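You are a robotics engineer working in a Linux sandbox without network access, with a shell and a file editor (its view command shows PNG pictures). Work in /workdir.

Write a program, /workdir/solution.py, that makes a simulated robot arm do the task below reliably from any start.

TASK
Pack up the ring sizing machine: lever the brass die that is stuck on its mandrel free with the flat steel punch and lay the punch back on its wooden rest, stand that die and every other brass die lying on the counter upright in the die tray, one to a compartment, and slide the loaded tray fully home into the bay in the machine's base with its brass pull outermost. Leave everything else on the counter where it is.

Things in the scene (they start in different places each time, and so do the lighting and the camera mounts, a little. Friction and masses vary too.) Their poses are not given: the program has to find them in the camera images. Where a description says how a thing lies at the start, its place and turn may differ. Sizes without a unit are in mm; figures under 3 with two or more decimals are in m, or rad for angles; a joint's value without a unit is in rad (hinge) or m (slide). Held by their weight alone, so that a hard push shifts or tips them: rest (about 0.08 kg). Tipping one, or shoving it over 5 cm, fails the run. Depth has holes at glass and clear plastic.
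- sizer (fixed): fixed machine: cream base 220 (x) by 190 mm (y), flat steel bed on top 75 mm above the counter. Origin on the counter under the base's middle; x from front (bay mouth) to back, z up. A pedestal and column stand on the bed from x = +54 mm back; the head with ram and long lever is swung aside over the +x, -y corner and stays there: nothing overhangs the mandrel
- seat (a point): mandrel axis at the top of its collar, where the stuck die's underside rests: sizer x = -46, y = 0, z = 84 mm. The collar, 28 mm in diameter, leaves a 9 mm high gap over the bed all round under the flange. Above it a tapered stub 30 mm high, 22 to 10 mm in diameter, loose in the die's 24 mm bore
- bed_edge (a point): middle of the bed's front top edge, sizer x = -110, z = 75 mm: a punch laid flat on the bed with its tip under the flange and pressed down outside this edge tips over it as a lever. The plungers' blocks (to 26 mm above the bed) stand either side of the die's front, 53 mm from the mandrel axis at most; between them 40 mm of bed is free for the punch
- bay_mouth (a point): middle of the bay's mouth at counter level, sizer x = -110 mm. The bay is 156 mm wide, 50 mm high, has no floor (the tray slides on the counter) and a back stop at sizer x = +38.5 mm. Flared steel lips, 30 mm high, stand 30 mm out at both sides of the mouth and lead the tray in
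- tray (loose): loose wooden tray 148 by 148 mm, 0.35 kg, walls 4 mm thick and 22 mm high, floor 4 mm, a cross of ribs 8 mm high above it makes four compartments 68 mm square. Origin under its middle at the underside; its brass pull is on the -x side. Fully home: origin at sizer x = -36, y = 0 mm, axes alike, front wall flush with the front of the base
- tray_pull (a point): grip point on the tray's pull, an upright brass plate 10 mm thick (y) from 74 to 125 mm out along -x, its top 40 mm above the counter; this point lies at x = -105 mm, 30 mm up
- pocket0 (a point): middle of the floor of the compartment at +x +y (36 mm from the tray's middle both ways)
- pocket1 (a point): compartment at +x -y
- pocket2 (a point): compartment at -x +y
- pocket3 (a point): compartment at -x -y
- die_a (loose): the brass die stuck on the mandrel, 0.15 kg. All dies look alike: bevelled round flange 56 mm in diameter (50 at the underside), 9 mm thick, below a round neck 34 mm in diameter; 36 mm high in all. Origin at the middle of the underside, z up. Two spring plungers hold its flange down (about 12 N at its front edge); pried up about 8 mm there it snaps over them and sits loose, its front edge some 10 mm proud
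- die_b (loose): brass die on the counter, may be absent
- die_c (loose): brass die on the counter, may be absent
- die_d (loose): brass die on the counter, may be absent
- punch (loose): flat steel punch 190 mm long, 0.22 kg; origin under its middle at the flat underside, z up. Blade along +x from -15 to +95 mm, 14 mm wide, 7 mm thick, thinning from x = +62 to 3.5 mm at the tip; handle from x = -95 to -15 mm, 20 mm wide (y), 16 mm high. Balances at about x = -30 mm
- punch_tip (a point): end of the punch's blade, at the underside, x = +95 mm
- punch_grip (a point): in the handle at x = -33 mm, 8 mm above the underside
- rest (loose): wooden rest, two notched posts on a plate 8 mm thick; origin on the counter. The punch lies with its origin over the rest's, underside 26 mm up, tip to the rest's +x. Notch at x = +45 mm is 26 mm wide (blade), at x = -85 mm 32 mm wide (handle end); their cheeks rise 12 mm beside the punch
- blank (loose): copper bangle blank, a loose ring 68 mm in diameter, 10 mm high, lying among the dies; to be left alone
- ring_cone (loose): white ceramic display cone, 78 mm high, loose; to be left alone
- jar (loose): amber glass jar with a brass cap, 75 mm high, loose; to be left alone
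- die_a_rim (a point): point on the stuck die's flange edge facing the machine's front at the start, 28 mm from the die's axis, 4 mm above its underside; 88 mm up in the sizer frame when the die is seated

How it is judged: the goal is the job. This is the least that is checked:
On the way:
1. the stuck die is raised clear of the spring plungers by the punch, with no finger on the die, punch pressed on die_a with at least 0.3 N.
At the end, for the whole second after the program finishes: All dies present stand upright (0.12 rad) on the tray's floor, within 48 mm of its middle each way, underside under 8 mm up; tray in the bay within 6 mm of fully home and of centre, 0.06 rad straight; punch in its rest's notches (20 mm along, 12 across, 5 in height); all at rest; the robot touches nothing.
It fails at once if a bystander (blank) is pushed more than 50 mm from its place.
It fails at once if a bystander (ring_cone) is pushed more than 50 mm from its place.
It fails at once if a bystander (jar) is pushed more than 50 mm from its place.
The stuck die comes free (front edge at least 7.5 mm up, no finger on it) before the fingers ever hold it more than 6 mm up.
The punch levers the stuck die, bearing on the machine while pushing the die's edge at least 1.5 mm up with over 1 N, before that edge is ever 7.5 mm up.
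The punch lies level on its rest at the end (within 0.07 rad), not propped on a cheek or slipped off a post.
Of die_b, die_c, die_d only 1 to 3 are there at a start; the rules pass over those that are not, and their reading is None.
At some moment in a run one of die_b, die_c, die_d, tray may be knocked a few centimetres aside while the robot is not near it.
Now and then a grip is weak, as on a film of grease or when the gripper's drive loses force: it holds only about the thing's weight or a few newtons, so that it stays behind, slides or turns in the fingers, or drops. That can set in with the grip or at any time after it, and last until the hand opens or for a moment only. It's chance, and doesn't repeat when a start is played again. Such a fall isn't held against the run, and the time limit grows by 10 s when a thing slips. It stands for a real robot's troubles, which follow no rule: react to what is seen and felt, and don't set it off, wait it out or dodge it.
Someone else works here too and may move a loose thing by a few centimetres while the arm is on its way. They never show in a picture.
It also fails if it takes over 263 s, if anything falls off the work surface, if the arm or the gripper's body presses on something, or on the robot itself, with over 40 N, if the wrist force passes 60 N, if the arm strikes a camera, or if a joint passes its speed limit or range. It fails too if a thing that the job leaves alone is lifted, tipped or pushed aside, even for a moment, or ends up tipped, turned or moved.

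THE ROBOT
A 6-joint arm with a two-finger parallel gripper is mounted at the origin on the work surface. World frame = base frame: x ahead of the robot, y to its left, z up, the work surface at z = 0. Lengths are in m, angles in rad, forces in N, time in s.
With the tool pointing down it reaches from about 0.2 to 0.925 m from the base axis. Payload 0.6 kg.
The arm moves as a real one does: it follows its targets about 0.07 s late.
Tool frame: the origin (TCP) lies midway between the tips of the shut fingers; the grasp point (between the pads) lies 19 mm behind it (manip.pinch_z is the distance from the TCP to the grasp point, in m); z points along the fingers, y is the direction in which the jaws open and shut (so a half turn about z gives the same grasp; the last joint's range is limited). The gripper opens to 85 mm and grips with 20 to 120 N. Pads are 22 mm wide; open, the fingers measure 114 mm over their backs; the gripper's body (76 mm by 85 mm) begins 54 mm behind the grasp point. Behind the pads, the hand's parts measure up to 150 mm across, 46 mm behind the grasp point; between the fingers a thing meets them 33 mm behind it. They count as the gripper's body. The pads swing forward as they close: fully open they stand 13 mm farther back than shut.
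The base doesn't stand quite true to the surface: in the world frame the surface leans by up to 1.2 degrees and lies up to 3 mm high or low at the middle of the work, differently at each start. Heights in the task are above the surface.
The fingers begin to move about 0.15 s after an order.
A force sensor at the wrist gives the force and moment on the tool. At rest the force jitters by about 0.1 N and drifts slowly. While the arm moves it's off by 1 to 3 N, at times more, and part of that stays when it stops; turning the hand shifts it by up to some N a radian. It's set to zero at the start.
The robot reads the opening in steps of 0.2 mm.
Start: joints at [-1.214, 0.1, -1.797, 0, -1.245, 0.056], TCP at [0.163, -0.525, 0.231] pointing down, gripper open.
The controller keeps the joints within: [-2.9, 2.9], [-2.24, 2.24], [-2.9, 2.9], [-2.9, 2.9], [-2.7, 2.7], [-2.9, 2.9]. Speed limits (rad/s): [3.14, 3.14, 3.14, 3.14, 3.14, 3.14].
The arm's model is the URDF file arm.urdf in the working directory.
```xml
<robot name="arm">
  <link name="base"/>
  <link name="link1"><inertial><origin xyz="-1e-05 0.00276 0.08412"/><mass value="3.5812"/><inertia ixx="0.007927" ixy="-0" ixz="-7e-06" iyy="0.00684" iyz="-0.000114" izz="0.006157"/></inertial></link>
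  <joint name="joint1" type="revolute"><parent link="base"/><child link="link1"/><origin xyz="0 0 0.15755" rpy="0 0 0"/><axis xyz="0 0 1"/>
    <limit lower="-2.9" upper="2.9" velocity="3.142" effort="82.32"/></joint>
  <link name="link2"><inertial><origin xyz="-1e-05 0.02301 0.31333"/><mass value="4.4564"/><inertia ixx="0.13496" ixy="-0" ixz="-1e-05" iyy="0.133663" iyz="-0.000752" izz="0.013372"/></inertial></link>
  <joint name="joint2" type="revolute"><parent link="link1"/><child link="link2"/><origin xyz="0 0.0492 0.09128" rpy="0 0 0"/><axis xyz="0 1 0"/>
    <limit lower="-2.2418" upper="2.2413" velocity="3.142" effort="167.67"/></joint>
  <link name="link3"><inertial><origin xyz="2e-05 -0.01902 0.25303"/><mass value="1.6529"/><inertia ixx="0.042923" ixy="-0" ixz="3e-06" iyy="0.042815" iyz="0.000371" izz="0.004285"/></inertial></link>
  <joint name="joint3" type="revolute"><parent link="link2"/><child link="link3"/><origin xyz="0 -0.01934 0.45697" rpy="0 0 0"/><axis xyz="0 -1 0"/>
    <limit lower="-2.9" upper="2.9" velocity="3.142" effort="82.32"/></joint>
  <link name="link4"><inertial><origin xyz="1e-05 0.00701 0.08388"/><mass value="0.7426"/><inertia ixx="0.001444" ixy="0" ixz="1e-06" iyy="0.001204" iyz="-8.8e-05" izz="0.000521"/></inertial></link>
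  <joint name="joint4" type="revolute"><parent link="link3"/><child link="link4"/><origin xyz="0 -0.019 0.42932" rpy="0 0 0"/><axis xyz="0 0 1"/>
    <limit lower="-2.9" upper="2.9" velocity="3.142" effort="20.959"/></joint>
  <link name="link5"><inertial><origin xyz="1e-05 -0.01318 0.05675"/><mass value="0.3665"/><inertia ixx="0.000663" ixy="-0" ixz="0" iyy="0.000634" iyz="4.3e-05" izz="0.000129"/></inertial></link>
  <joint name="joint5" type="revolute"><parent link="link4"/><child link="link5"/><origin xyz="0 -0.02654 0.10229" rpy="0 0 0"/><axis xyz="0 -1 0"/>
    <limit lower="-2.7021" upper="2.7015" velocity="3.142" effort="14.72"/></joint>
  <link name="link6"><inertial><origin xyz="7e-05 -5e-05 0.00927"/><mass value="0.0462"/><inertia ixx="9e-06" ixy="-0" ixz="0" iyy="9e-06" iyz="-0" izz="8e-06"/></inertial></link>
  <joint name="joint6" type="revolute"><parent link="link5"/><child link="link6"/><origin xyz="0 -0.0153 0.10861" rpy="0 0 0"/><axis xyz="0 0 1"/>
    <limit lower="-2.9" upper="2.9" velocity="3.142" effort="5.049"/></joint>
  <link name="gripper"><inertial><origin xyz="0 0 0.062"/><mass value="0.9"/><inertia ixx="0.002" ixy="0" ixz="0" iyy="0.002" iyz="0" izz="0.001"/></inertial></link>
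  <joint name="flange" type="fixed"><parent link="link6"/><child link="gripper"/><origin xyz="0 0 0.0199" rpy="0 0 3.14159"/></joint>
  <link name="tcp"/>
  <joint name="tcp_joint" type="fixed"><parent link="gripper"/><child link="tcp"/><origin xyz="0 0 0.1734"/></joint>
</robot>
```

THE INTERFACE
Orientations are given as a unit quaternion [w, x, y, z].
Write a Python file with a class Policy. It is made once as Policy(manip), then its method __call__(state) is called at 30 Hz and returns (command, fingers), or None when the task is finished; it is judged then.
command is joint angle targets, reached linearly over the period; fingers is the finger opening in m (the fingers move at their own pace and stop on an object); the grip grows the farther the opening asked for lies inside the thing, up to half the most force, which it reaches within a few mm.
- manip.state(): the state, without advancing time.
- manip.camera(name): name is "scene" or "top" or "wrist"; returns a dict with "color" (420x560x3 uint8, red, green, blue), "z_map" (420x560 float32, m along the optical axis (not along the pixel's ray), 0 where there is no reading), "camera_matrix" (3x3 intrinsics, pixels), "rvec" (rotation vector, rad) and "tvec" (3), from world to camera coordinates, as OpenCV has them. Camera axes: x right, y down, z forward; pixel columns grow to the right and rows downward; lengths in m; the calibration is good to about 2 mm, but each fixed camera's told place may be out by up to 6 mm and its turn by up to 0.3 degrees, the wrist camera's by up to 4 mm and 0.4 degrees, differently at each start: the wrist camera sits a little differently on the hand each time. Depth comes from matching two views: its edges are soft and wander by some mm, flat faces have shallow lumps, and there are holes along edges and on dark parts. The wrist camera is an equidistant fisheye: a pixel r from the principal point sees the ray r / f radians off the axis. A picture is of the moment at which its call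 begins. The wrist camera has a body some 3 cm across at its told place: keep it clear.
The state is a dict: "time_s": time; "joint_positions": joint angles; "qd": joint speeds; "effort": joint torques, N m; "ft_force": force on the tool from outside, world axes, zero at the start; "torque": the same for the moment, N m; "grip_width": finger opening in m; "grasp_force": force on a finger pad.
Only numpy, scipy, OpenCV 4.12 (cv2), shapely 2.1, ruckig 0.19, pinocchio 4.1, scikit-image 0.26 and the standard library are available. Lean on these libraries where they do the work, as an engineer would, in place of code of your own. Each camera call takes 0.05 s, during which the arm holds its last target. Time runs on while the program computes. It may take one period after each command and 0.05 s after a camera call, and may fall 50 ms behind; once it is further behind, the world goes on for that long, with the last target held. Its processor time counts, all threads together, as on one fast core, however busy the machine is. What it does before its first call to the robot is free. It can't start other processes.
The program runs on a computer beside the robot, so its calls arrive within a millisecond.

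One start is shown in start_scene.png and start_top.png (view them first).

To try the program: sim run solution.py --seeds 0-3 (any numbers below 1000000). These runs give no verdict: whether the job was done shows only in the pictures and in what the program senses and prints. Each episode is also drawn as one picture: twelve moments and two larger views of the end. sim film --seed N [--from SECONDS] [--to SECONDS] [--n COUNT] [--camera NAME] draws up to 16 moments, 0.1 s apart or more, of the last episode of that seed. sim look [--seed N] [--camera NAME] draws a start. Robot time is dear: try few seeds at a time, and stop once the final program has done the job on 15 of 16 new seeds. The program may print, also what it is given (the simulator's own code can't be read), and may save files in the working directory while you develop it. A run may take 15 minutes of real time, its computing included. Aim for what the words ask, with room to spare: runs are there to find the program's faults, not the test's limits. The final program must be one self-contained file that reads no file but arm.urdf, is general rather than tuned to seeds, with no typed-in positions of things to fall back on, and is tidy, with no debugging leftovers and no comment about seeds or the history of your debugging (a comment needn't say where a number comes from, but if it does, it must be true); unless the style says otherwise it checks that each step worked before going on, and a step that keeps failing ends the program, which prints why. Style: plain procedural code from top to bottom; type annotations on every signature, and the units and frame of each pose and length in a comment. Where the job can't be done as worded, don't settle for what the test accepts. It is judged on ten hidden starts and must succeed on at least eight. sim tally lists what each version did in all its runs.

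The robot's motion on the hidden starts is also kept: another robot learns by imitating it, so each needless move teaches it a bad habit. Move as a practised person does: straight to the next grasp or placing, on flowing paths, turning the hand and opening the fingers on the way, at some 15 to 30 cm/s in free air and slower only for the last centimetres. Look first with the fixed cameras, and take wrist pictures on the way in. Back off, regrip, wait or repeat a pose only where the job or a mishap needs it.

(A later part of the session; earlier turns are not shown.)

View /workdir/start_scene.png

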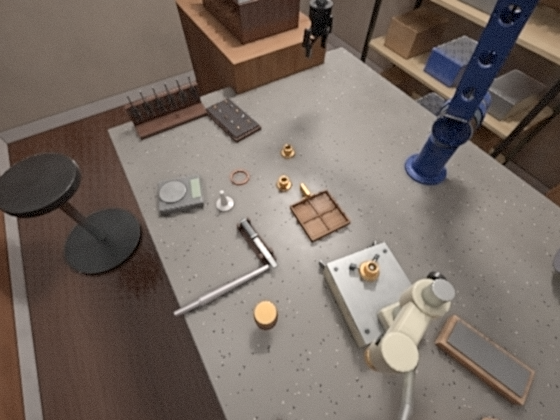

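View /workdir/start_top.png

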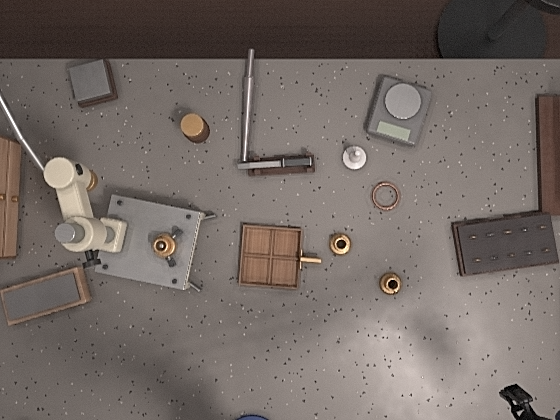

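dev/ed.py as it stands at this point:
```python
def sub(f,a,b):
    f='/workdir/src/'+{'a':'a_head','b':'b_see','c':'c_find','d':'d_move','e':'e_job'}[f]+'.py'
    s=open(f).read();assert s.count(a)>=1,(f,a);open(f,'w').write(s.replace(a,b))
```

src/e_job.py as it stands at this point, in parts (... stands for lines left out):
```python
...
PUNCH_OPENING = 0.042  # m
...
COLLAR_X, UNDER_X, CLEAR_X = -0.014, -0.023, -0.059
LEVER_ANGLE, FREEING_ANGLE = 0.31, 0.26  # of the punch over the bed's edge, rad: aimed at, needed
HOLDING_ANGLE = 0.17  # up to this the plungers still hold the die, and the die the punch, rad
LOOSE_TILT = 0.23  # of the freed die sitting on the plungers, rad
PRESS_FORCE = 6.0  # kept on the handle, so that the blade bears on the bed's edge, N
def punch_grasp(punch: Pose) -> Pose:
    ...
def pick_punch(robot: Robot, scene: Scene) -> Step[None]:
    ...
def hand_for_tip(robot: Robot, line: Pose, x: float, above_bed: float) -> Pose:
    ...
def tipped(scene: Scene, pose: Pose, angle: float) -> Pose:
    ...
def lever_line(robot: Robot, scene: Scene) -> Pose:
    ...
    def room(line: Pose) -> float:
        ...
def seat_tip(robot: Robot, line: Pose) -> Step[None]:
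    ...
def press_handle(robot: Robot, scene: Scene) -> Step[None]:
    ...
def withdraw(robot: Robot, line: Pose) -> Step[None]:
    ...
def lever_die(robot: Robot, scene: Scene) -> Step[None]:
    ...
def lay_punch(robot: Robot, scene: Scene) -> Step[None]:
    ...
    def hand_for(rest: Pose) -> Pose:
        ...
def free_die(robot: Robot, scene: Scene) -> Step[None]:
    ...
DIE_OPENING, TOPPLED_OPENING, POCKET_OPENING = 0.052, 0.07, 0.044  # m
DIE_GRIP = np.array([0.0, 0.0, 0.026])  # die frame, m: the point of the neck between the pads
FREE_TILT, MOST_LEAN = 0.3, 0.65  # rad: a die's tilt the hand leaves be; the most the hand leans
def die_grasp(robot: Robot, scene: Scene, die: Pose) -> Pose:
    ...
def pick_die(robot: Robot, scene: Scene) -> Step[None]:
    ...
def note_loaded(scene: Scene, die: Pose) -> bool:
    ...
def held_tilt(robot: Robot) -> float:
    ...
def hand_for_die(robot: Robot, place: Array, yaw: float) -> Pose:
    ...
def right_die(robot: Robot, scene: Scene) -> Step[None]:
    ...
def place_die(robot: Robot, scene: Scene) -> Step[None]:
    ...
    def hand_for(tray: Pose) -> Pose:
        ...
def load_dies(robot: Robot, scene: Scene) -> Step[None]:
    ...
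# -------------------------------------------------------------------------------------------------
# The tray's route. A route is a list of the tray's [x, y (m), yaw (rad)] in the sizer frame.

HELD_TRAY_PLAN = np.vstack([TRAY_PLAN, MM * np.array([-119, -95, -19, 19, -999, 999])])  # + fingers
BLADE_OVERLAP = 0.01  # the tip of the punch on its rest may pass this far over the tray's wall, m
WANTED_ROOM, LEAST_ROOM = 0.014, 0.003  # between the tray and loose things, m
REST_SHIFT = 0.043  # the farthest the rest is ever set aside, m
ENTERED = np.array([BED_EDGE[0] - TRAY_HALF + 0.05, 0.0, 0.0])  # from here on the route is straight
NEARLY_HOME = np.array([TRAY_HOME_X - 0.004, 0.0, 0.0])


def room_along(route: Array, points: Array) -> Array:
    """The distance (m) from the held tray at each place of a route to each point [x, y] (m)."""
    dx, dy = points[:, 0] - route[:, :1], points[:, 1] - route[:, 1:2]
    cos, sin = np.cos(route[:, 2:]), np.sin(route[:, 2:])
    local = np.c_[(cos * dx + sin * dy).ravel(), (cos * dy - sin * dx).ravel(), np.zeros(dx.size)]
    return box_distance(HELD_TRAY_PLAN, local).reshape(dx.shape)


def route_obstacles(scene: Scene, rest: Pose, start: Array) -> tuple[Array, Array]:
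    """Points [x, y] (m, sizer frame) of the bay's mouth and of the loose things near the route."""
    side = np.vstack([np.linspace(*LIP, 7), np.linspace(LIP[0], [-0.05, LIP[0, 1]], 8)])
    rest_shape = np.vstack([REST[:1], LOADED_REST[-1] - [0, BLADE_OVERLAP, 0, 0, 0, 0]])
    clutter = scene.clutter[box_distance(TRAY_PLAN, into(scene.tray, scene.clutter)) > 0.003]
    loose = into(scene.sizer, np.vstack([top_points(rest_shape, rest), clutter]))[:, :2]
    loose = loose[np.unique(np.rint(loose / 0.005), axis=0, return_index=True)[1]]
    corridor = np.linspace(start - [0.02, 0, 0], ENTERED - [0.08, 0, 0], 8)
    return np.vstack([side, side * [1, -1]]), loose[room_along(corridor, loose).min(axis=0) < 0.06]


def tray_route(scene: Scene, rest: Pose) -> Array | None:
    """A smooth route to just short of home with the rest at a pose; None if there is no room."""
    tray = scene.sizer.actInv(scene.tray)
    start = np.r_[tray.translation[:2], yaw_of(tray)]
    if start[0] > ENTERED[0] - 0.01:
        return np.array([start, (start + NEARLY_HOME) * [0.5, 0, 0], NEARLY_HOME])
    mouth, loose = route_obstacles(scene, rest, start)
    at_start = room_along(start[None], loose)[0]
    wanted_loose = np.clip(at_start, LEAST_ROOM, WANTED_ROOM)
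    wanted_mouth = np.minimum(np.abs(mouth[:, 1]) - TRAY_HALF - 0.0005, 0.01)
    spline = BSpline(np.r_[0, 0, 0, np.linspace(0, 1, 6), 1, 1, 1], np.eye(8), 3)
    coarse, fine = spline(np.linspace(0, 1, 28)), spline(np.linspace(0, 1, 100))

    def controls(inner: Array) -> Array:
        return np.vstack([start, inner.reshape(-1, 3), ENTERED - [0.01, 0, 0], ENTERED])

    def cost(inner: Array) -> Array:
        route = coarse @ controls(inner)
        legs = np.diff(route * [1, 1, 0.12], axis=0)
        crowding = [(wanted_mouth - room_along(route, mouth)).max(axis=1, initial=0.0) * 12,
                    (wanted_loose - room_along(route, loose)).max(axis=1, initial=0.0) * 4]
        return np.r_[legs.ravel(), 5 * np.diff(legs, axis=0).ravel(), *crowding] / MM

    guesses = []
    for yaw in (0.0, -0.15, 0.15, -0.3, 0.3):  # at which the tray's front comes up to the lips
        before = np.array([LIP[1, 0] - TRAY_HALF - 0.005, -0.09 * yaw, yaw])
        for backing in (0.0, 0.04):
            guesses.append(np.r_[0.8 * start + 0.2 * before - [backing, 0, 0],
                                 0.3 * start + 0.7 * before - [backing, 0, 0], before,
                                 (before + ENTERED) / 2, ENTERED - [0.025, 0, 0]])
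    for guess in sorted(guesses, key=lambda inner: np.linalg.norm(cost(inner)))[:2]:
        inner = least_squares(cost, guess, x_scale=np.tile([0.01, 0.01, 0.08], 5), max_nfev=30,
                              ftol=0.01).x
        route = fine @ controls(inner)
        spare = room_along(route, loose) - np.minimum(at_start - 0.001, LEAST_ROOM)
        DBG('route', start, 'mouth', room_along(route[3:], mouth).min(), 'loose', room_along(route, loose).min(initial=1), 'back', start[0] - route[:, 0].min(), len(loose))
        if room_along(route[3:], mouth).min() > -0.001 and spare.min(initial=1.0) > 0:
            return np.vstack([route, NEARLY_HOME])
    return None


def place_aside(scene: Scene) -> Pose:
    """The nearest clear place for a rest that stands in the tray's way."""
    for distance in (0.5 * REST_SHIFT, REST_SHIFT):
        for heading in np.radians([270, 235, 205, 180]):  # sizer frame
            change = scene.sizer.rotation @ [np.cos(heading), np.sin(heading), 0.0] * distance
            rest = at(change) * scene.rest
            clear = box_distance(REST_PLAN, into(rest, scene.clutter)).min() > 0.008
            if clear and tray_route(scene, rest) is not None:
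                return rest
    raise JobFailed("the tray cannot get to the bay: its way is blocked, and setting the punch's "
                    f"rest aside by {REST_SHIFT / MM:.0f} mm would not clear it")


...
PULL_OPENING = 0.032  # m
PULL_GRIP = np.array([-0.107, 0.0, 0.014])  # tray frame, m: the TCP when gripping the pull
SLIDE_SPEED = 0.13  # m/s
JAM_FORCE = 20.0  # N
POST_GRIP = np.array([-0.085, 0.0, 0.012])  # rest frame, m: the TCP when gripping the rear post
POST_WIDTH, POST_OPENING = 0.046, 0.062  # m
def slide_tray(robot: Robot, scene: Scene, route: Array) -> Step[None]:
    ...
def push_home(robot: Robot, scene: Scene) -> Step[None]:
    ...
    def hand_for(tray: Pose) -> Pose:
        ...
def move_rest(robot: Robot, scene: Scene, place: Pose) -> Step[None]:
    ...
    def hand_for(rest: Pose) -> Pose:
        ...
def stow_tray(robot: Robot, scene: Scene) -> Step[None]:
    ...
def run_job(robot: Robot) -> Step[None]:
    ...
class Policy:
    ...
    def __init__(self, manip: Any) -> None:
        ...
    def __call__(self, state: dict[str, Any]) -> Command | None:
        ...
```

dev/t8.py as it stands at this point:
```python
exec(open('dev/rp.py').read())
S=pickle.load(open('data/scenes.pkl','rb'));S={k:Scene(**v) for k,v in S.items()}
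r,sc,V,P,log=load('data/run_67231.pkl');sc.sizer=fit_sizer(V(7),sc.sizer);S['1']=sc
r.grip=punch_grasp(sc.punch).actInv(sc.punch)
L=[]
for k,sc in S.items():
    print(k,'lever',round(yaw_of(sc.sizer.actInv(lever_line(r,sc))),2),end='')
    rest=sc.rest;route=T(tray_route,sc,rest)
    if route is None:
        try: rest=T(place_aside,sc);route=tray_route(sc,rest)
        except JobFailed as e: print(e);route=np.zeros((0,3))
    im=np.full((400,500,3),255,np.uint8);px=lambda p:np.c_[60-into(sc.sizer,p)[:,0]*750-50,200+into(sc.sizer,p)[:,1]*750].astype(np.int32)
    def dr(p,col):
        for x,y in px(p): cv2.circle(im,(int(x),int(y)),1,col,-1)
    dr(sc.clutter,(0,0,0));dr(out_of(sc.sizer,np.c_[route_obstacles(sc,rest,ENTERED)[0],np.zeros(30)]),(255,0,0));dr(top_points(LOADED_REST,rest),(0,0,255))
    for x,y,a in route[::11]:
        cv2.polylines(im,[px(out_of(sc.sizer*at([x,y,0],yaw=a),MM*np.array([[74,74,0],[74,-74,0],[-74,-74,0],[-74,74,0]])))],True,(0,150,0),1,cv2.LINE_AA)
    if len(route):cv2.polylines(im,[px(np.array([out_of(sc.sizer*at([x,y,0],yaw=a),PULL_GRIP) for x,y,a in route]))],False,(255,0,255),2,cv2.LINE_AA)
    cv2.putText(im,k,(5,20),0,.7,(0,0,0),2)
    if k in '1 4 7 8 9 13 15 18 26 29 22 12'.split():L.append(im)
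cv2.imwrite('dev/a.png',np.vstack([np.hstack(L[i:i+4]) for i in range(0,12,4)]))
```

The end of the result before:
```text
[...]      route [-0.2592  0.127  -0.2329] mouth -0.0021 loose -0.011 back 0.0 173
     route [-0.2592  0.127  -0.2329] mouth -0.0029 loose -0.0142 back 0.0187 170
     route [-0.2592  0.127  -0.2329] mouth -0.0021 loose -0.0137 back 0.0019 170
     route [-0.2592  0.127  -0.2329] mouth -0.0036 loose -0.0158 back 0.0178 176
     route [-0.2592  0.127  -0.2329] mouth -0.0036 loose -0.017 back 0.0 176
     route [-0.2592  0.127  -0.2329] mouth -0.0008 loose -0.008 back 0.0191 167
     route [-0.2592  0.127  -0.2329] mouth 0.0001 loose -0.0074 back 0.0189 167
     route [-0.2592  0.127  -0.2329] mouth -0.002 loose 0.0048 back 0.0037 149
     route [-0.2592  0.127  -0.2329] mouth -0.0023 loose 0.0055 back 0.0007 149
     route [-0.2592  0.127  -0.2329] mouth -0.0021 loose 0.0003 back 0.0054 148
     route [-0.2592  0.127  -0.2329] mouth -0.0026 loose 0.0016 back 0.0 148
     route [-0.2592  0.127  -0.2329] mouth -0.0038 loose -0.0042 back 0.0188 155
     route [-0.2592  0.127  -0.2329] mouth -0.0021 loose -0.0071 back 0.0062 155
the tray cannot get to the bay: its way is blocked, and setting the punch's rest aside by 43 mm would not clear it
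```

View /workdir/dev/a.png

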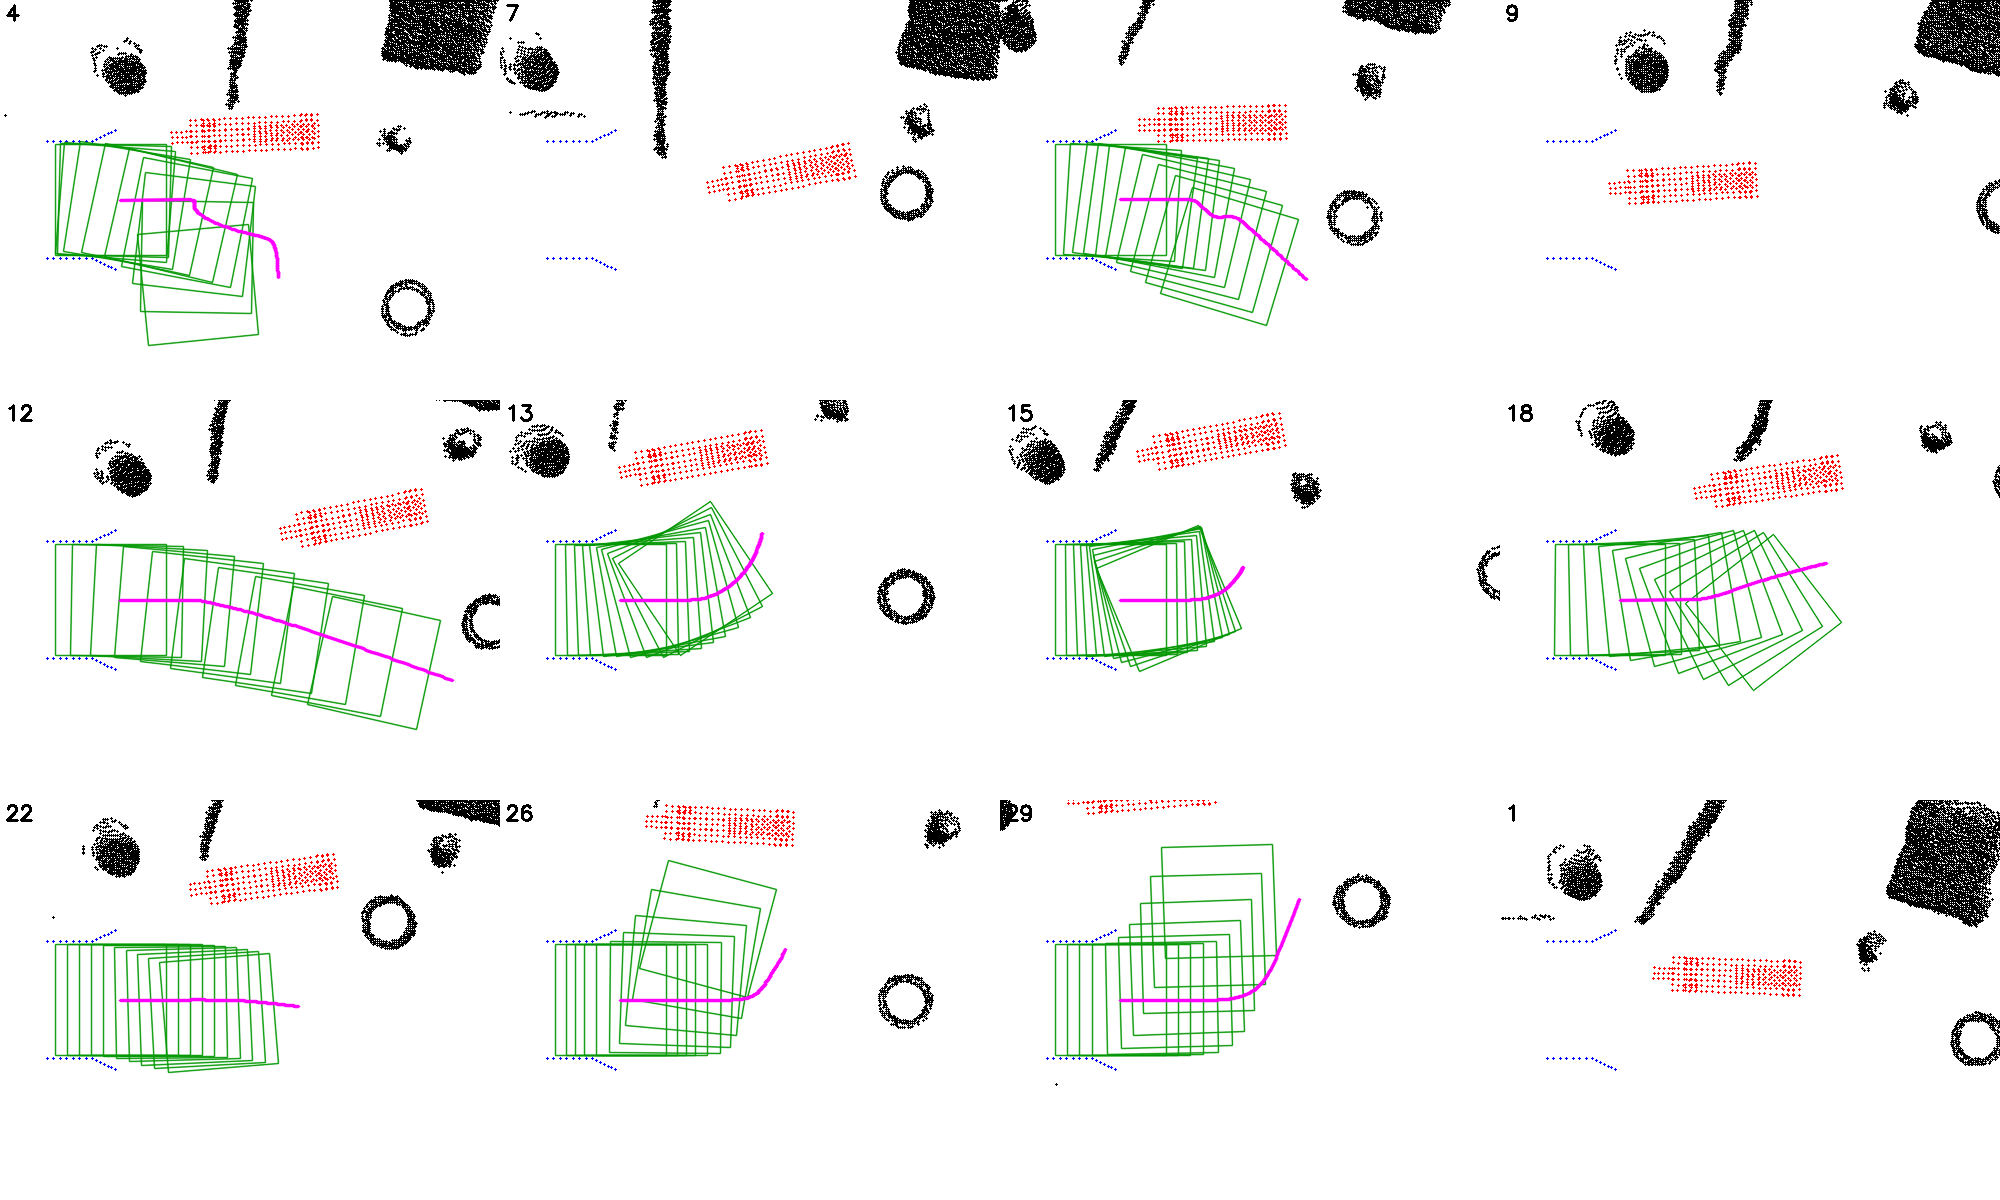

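```bash
cd /workdir; python - <<'E'
import sys;sys.path.insert(0,'dev')
from ed import sub
sub('e','TRAY_HALF + 0.05, 0.0, 0.0])','TRAY_HALF + 0.1, 0.0, 0.0])')
sub('e','''np.linspace(LIP[0], [-0.05, LIP[0, 1]], 8)])
    rest_shape = np.vstack([REST[:1], LOADED_REST[-1] - [0, BLADE_OVERLAP, 0, 0, 0, 0]])
''','''np.linspace(LIP[0], [0.0, LIP[0, 1]], 19)[1:]])
    outline = np.vstack([np.linspace(corner, [*corner[0:1], -corner[1], 0] if 0 else end, 20) for corner, end in ()] or [np.zeros((0, 3))])
''')
s=open('src/e_job.py').read()
a=s.index('def route_obstacles');b=s.index('def place_aside')
s=s[:a]+'''def route_obstacles(scene: Scene, rest: Pose, start: Array) -> tuple[Array, Array]:
    """Points [x, y] (m, sizer frame) of the bay's sides and of the loose things near the route."""
    side = np.vstack([np.linspace(*LIP, 7), np.linspace(LIP[0], [0.0, LIP[0, 1]], 19)[1:]])
    shape = REST_PLAN - [[0] * 6, [0, BLADE_OVERLAP, 0, 0, 0, 0]]
    outline = top_points(shape, Pose.Identity()) * [1, 1, 0]
    outline = outline[box_distance(shape, outline) > -MM]
    clutter = scene.clutter[box_distance(TRAY_PLAN, into(scene.tray, scene.clutter)) > 0.003]
    loose = into(scene.sizer, np.vstack([out_of(rest, outline), clutter]))[:, :2]
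    loose = loose[np.unique(np.rint(loose / 0.004), axis=0, return_index=True)[1]]
    corridor = np.linspace(start - [0.02, 0, 0], [LIP[1, 0] - TRAY_HALF, 0, 0], 8)
    return np.vstack([side, side * [1, -1]]), loose[room_along(corridor, loose).min(axis=0) < 0.05]


def tray_route(scene: Scene, rest: Pose) -> Array | None:
    """A smooth route to just short of home with the rest at a pose; None if there is no room."""
    tray = scene.sizer.actInv(scene.tray)
    start = np.r_[tray.translation[:2], yaw_of(tray)]
    if start[0] > ENTERED[0] - 0.02:
        return np.array([start, (start + NEARLY_HOME) * [0.5, 0, 0], NEARLY_HOME])
    sides, loose = route_obstacles(scene, rest, start)
    at_start = room_along(start[None], loose)[0]
    least = np.minimum(at_start - MM, LEAST_ROOM)
    wanted = np.minimum(at_start, WANTED_ROOM)
    wanted_sides = np.minimum(np.abs(sides[:, 1]) - TRAY_HALF - 0.0005, 0.01)
    spline = BSpline(np.r_[0, 0, 0, np.linspace(0, 1, 6), 1, 1, 1], np.eye(8), 3)
    coarse, fine = spline(np.linspace(0, 1, 36)), spline(np.linspace(0, 1, 100))

    def controls(inner: Array) -> Array:
        return np.vstack([start, inner.reshape(-1, 3), ENTERED - [0.01, 0, 0], ENTERED])

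    def cost(inner: Array) -> Array:
        route = coarse @ controls(inner)
        legs = np.diff(route * [1, 1, 0.12], axis=0)
        to_sides, to_loose = room_along(route, sides), room_along(route, loose)
        lacks = (6 * (wanted_sides - to_sides), 20 * (MM - to_sides),
                 2 * (wanted - to_loose), 20 * (least + MM - to_loose))
        return np.r_[legs.ravel(), 8 * np.diff(legs, axis=0).ravel(),
                     *(lack.max(axis=1, initial=0.0) for lack in lacks)] / MM

    guesses = []
    for yaw in (0.0, -0.15, 0.15, -0.3, 0.3):  # at which the tray's front comes up to the lips
        before = np.array([max(LIP[1, 0] - TRAY_HALF, start[0]), -0.1 * yaw, yaw])
        for back in ([0, 0, 0], [-0.04, 0, 0]):
            guesses.append(np.r_[0.8 * start + 0.2 * before + back, 0.3 * start + 0.7 * before + back,
                                 *(before + (ENTERED - before) * share for share in (0.0, 0.4, 0.75))])
    for guess in sorted(guesses, key=lambda inner: np.linalg.norm(cost(inner)))[:2]:
        inner = least_squares(cost, guess, x_scale=np.tile([0.01, 0.01, 0.08], 5), max_nfev=40,
                              ftol=0.005).x
        route = fine @ controls(inner)
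        DBG('route', start, 'sides', room_along(route[3:], sides).min(), 'loose', room_along(route, loose).min(initial=1), 'back', start[0] - route[:, 0].min(), len(loose))
        if room_along(route[3:], sides).min() > -MM and np.all(room_along(route, loose) > least - MM):
            return np.vstack([route, NEARLY_HOME])
    return None


'''+s[b:]
open('src/e_job.py','w').write(s)
E
sed -i 's/np.zeros(30)/np.zeros(50)/' dev/t8.py; OMP_NUM_THREADS=1 python dev/t8.py | tail -n +8 | cut -c1-130
```

View /workdir/dev/a.png

```text
     sizer 349 0.8854 [ 1.9 -2.1] 0.0135
4 lever 0.0     route [-0.251   0.1131  0.0945] sides 0.0005 loose 0.003 back 0.0048 42
tray_route 112ms
5 lever 0.0     route [-0.3615 -0.0402  0.2693] sides 0.0029 loose 0.0273 back 0.0 29
tray_route 60ms
6 lever 0.0     route [-0.2796  0.0029  0.324 ] sides 0.0035 loose 0.0393 back 0.0 7
tray_route 28ms
7 lever 0.0     route [-0.3661  0.1441  0.2193] sides -0.0018 loose -0.0001 back 0.0 99
     route [-0.3661  0.1441  0.2193] sides -0.0013 loose 0.0014 back 0.003 99
tray_route 231ms
     route [-0.3661  0.1441  0.2193] sides -0.0011 loose 0.0008 back 0.0 95
     route [-0.3661  0.1441  0.2193] sides -0.0021 loose 0.0022 back 0.0 95
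     route [-0.3661  0.1441  0.2193] sides -0.0015 loose 0.0012 back 0.0 93
     route [-0.3661  0.1441  0.2193] sides -0.002 loose 0.0026 back 0.0 93
     route [-0.3661  0.1441  0.2193] sides -0.0059 loose -0.0011 back 0.0 92
     route [-0.3661  0.1441  0.2193] sides -0.0013 loose 0.0018 back 0.0 92
     route [-0.3661  0.1441  0.2193] sides -0.008 loose -0.0051 back 0.0 95
     route [-0.3661  0.1441  0.2193] sides -0.0013 loose 0.0011 back 0.0 95
     route [-0.3661  0.1441  0.2193] sides -0.0019 loose 0.0016 back 0.0 88
     route [-0.3661  0.1441  0.2193] sides -0.0014 loose 0.0016 back 0.0 88
     route [-0.3661  0.1441  0.2193] sides -0.0019 loose 0.0016 back 0.0 85
     route [-0.3661  0.1441  0.2193] sides -0.0014 loose 0.0016 back 0.0 85
     route [-0.3661  0.1441  0.2193] sides -0.0017 loose 0.0017 back 0.0 86
     route [-0.3661  0.1441  0.2193] sides -0.0012 loose 0.0012 back 0.0 86
the tray cannot get to the bay: its way is blocked, and setting the punch's rest aside by 43 mm would not clear it
8 lever 0.0     route [-0.2928  0.0752 -0.2942] sides -0.0017 loose 0.0008 back 0.0 116
     route [-0.2928  0.0752 -0.2942] sides -0.0017 loose 0.0007 back 0.0 116
tray_route 279ms
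     route [-0.2928  0.0752 -0.2942] sides 0.0022 loose 0.0095 back 0.0 106
place_aside 137ms
     route [-0.2928  0.0752 -0.2942] sides 0.0022 loose 0.0095 back 0.0 106
9 lever -0.24     route [-0.4225  0.1207 -0.723 ] sides -0.0368 loose -0.034 back 0.0944 61
     route [-0.4225  0.1207 -0.723 ] sides -0.0442 loose -0.0385 back 0.0 61
tray_route 223ms
     route [-0.4225  0.1207 -0.723 ] sides -0.0284 loose -0.0302 back 0.0 61
     route [-0.4225  0.1207 -0.723 ] sides -0.0256 loose -0.0318 back 0.0 61
     route [-0.4225  0.1207 -0.723 ] sides -0.032 loose -0.0329 back 0.0 61
     route [-0.4225  0.1207 -0.723 ] sides -0.0326 loose -0.0341 back 0.0 61
     route [-0.4225  0.1207 -0.723 ] sides -0.0386 loose -0.0323 back 0.0 61
     route [-0.4225  0.1207 -0.723 ] sides -0.0372 loose -0.0354 back 0.0 61
     route [-0.4225  0.1207 -0.723 ] sides -0.0349 loose -0.0261 back 0.0 61
     route [-0.4225  0.1207 -0.723 ] sides -0.0325 loose -0.0285 back 0.0 61
     route [-0.4225  0.1207 -0.723 ] sides -0.0147 loose -0.015 back 0.0 61
     route [-0.4225  0.1207 -0.723 ] sides -0.0151 loose -0.015 back 0.0 61
     route [-0.4225  0.1207 -0.723 ] sides -0.0103 loose -0.0097 back 0.0 61
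     route [-0.4225  0.1207 -0.723 ] sides -0.0109 loose -0.0101 back 0.0 61
     route [-0.4225  0.1207 -0.723 ] sides -0.0143 loose -0.0162 back 0.0 62
     route [-0.4225  0.1207 -0.723 ] sides -0.019 loose -0.0224 back 0.0 62
     route [-0.4225  0.1207 -0.723 ] sides -0.0244 loose -0.0242 back 0.0 61
     route [-0.4225  0.1207 -0.723 ] sides -0.0254 loose -0.0263 back 0.0071 61
the tray cannot get to the bay: its way is blocked, and setting the punch's rest aside by 43 mm would not clear it
10 lever 0.0     route [-0.3462 -0.0177  0.3193] sides 0.0033 loose 1.0 back 0.0 0
tray_route 48ms
11 lever 0.0     route [-0.4751 -0.0088 -0.0896] sides 0.0035 loose 0.0456 back 0.0 3
tray_route 38ms
12 lever 0.0     route [-0.4858  0.0835 -0.2243] sides 0.003 loose 0.0288 back 0.0 104
tray_route 77ms
13 lever 0.0     route [-0.2477 -0.0283  0.5934] sides 0.0031 loose 0.0375 back 0.0 8
tray_route 63ms
14 lever 0.0     route [-0.4145  0.0568 -0.2194] sides 0.0032 loose 0.042 back 0.0 13
tray_route 61ms
15 lever 0.0     route [-0.2119 -0.002   0.394 ] sides 0.0032 loose 1.0 back 0.0 0
tray_route 96ms
16 lever 0.0     route [-0.4057  0.006   0.1445] sides 0.0024 loose 0.0109 back 0.0 35
tray_route 67ms
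17 lever 0.0     route [-0.3066 -0.0209  0.2393] sides 0.0035 loose 0.0468 back 0.0 29
tray_route 77ms
18 lever 0.0     route [-0.338   0.017   0.6634] sides 0.0034 loose 0.0346 back 0.0 12
tray_route 73ms
19 lever 0.0     route [-0.3723  0.0252 -0.2143] sides 0.0035 loose 0.0359 back 0.0 70
tray_route 74ms
20 lever 0.0     route [-0.2534 -0.0281  0.09  ] sides 0.0037 loose 0.0268 back 0.0 81
tray_route 69ms
21 lever 0.0     route [-0.2568  0.0258  0.424 ] sides 0.0035 loose 0.0197 back 0.0 16
tray_route 75ms
22 lever 0.0     route [-0.2785  0.0172  0.08  ] sides 0.0035 loose 1.0 back 0.0 0
tray_route 47ms
23 lever 0.0     route [-0.3709 -0.0825  0.2045] sides 0.003 loose 0.0362 back 0.0 20
tray_route 73ms
24 lever 0.0     route [-0.3824 -0.0255 -0.1294] sides 0.0036 loose 0.042 back 0.0 13
tray_route 64ms
25 lever 0.0     route [-0.3384 -0.0868  0.4187] sides 0.0033 loose 1.0 back 0.0 0
tray_route 49ms
26 lever 0.0     route [-0.264  -0.0947 -0.2642] sides 0.0035 loose 0.0292 back 0.0 19
tray_route 51ms
27 lever 0.0     route [-0.3651 -0.0269  0.0198] sides 0.0034 loose 0.0594 back 0.0 18
tray_route 59ms
28 lever 0.0     route [-0.2728 -0.0166  0.2594] sides 0.0033 loose 0.0345 back 0.0 84
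tray_route 82ms
29 lever 0.0     route [-0.2785 -0.1312  0.0298] sides 0.0029 loose 0.0277 back 0.0 65
tray_route 89ms
30 lever 0.0     route [-0.4182  0.0773  0.07  ] sides 0.0031 loose 0.0454 back 0.0 5
tray_route 60ms
31 lever 0.0     route [-0.3303  0.0415 -0.0002] sides 0.0034 loose 0.0397 back 0.0 18
tray_route 62ms
32 lever 0.0     route [-0.2887 -0.0113  0.1298] sides 0.0034 loose 0.0335 back 0.0 24
tray_route 58ms
33 lever 0.0     route [-0.4857 -0.0113 -0.1496] sides 0.0035 loose 1.0 back 0.0 0
tray_route 44ms
1 lever -0.08     route [-0.2592  0.127  -0.2329] sides -0.0132 loose -0.0115 back 0.0051 81
     route [-0.2592  0.127  -0.2329] sides -0.011 loose -0.0116 back 0.2011 81
tray_route 284ms
     route [-0.2592  0.127  -0.2329] sides -0.004 loose -0.0028 back 0.0 73
     route [-0.2592  0.127  -0.2329] sides -0.0037 loose -0.0033 back 0.0149 73
     route [-0.2592  0.127  -0.2329] sides -0.0045 loose -0.0012 back 0.0 71
     route [-0.2592  0.127  -0.2329] sides -0.0038 loose -0.0025 back 0.0069 71
     route [-0.2592  0.127  -0.2329] sides -0.0043 loose -0.0026 back 0.0273 70
     route [-0.2592  0.127  -0.2329] sides -0.0043 loose -0.0025 back 0.0237 70
     route [-0.2592  0.127  -0.2329] sides -0.0075 loose -0.0049 back 0.0009 74
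     route [-0.2592  0.127  -0.2329] sides -0.006 loose -0.0037 back 0.022 74
     route [-0.2592  0.127  -0.2329] sides -0.0008 loose 0.0021 back 0.0035 71
place_aside 1088ms
     route [-0.2592  0.127  -0.2329] sides -0.0008 loose 0.0021 back 0.0035 71
```

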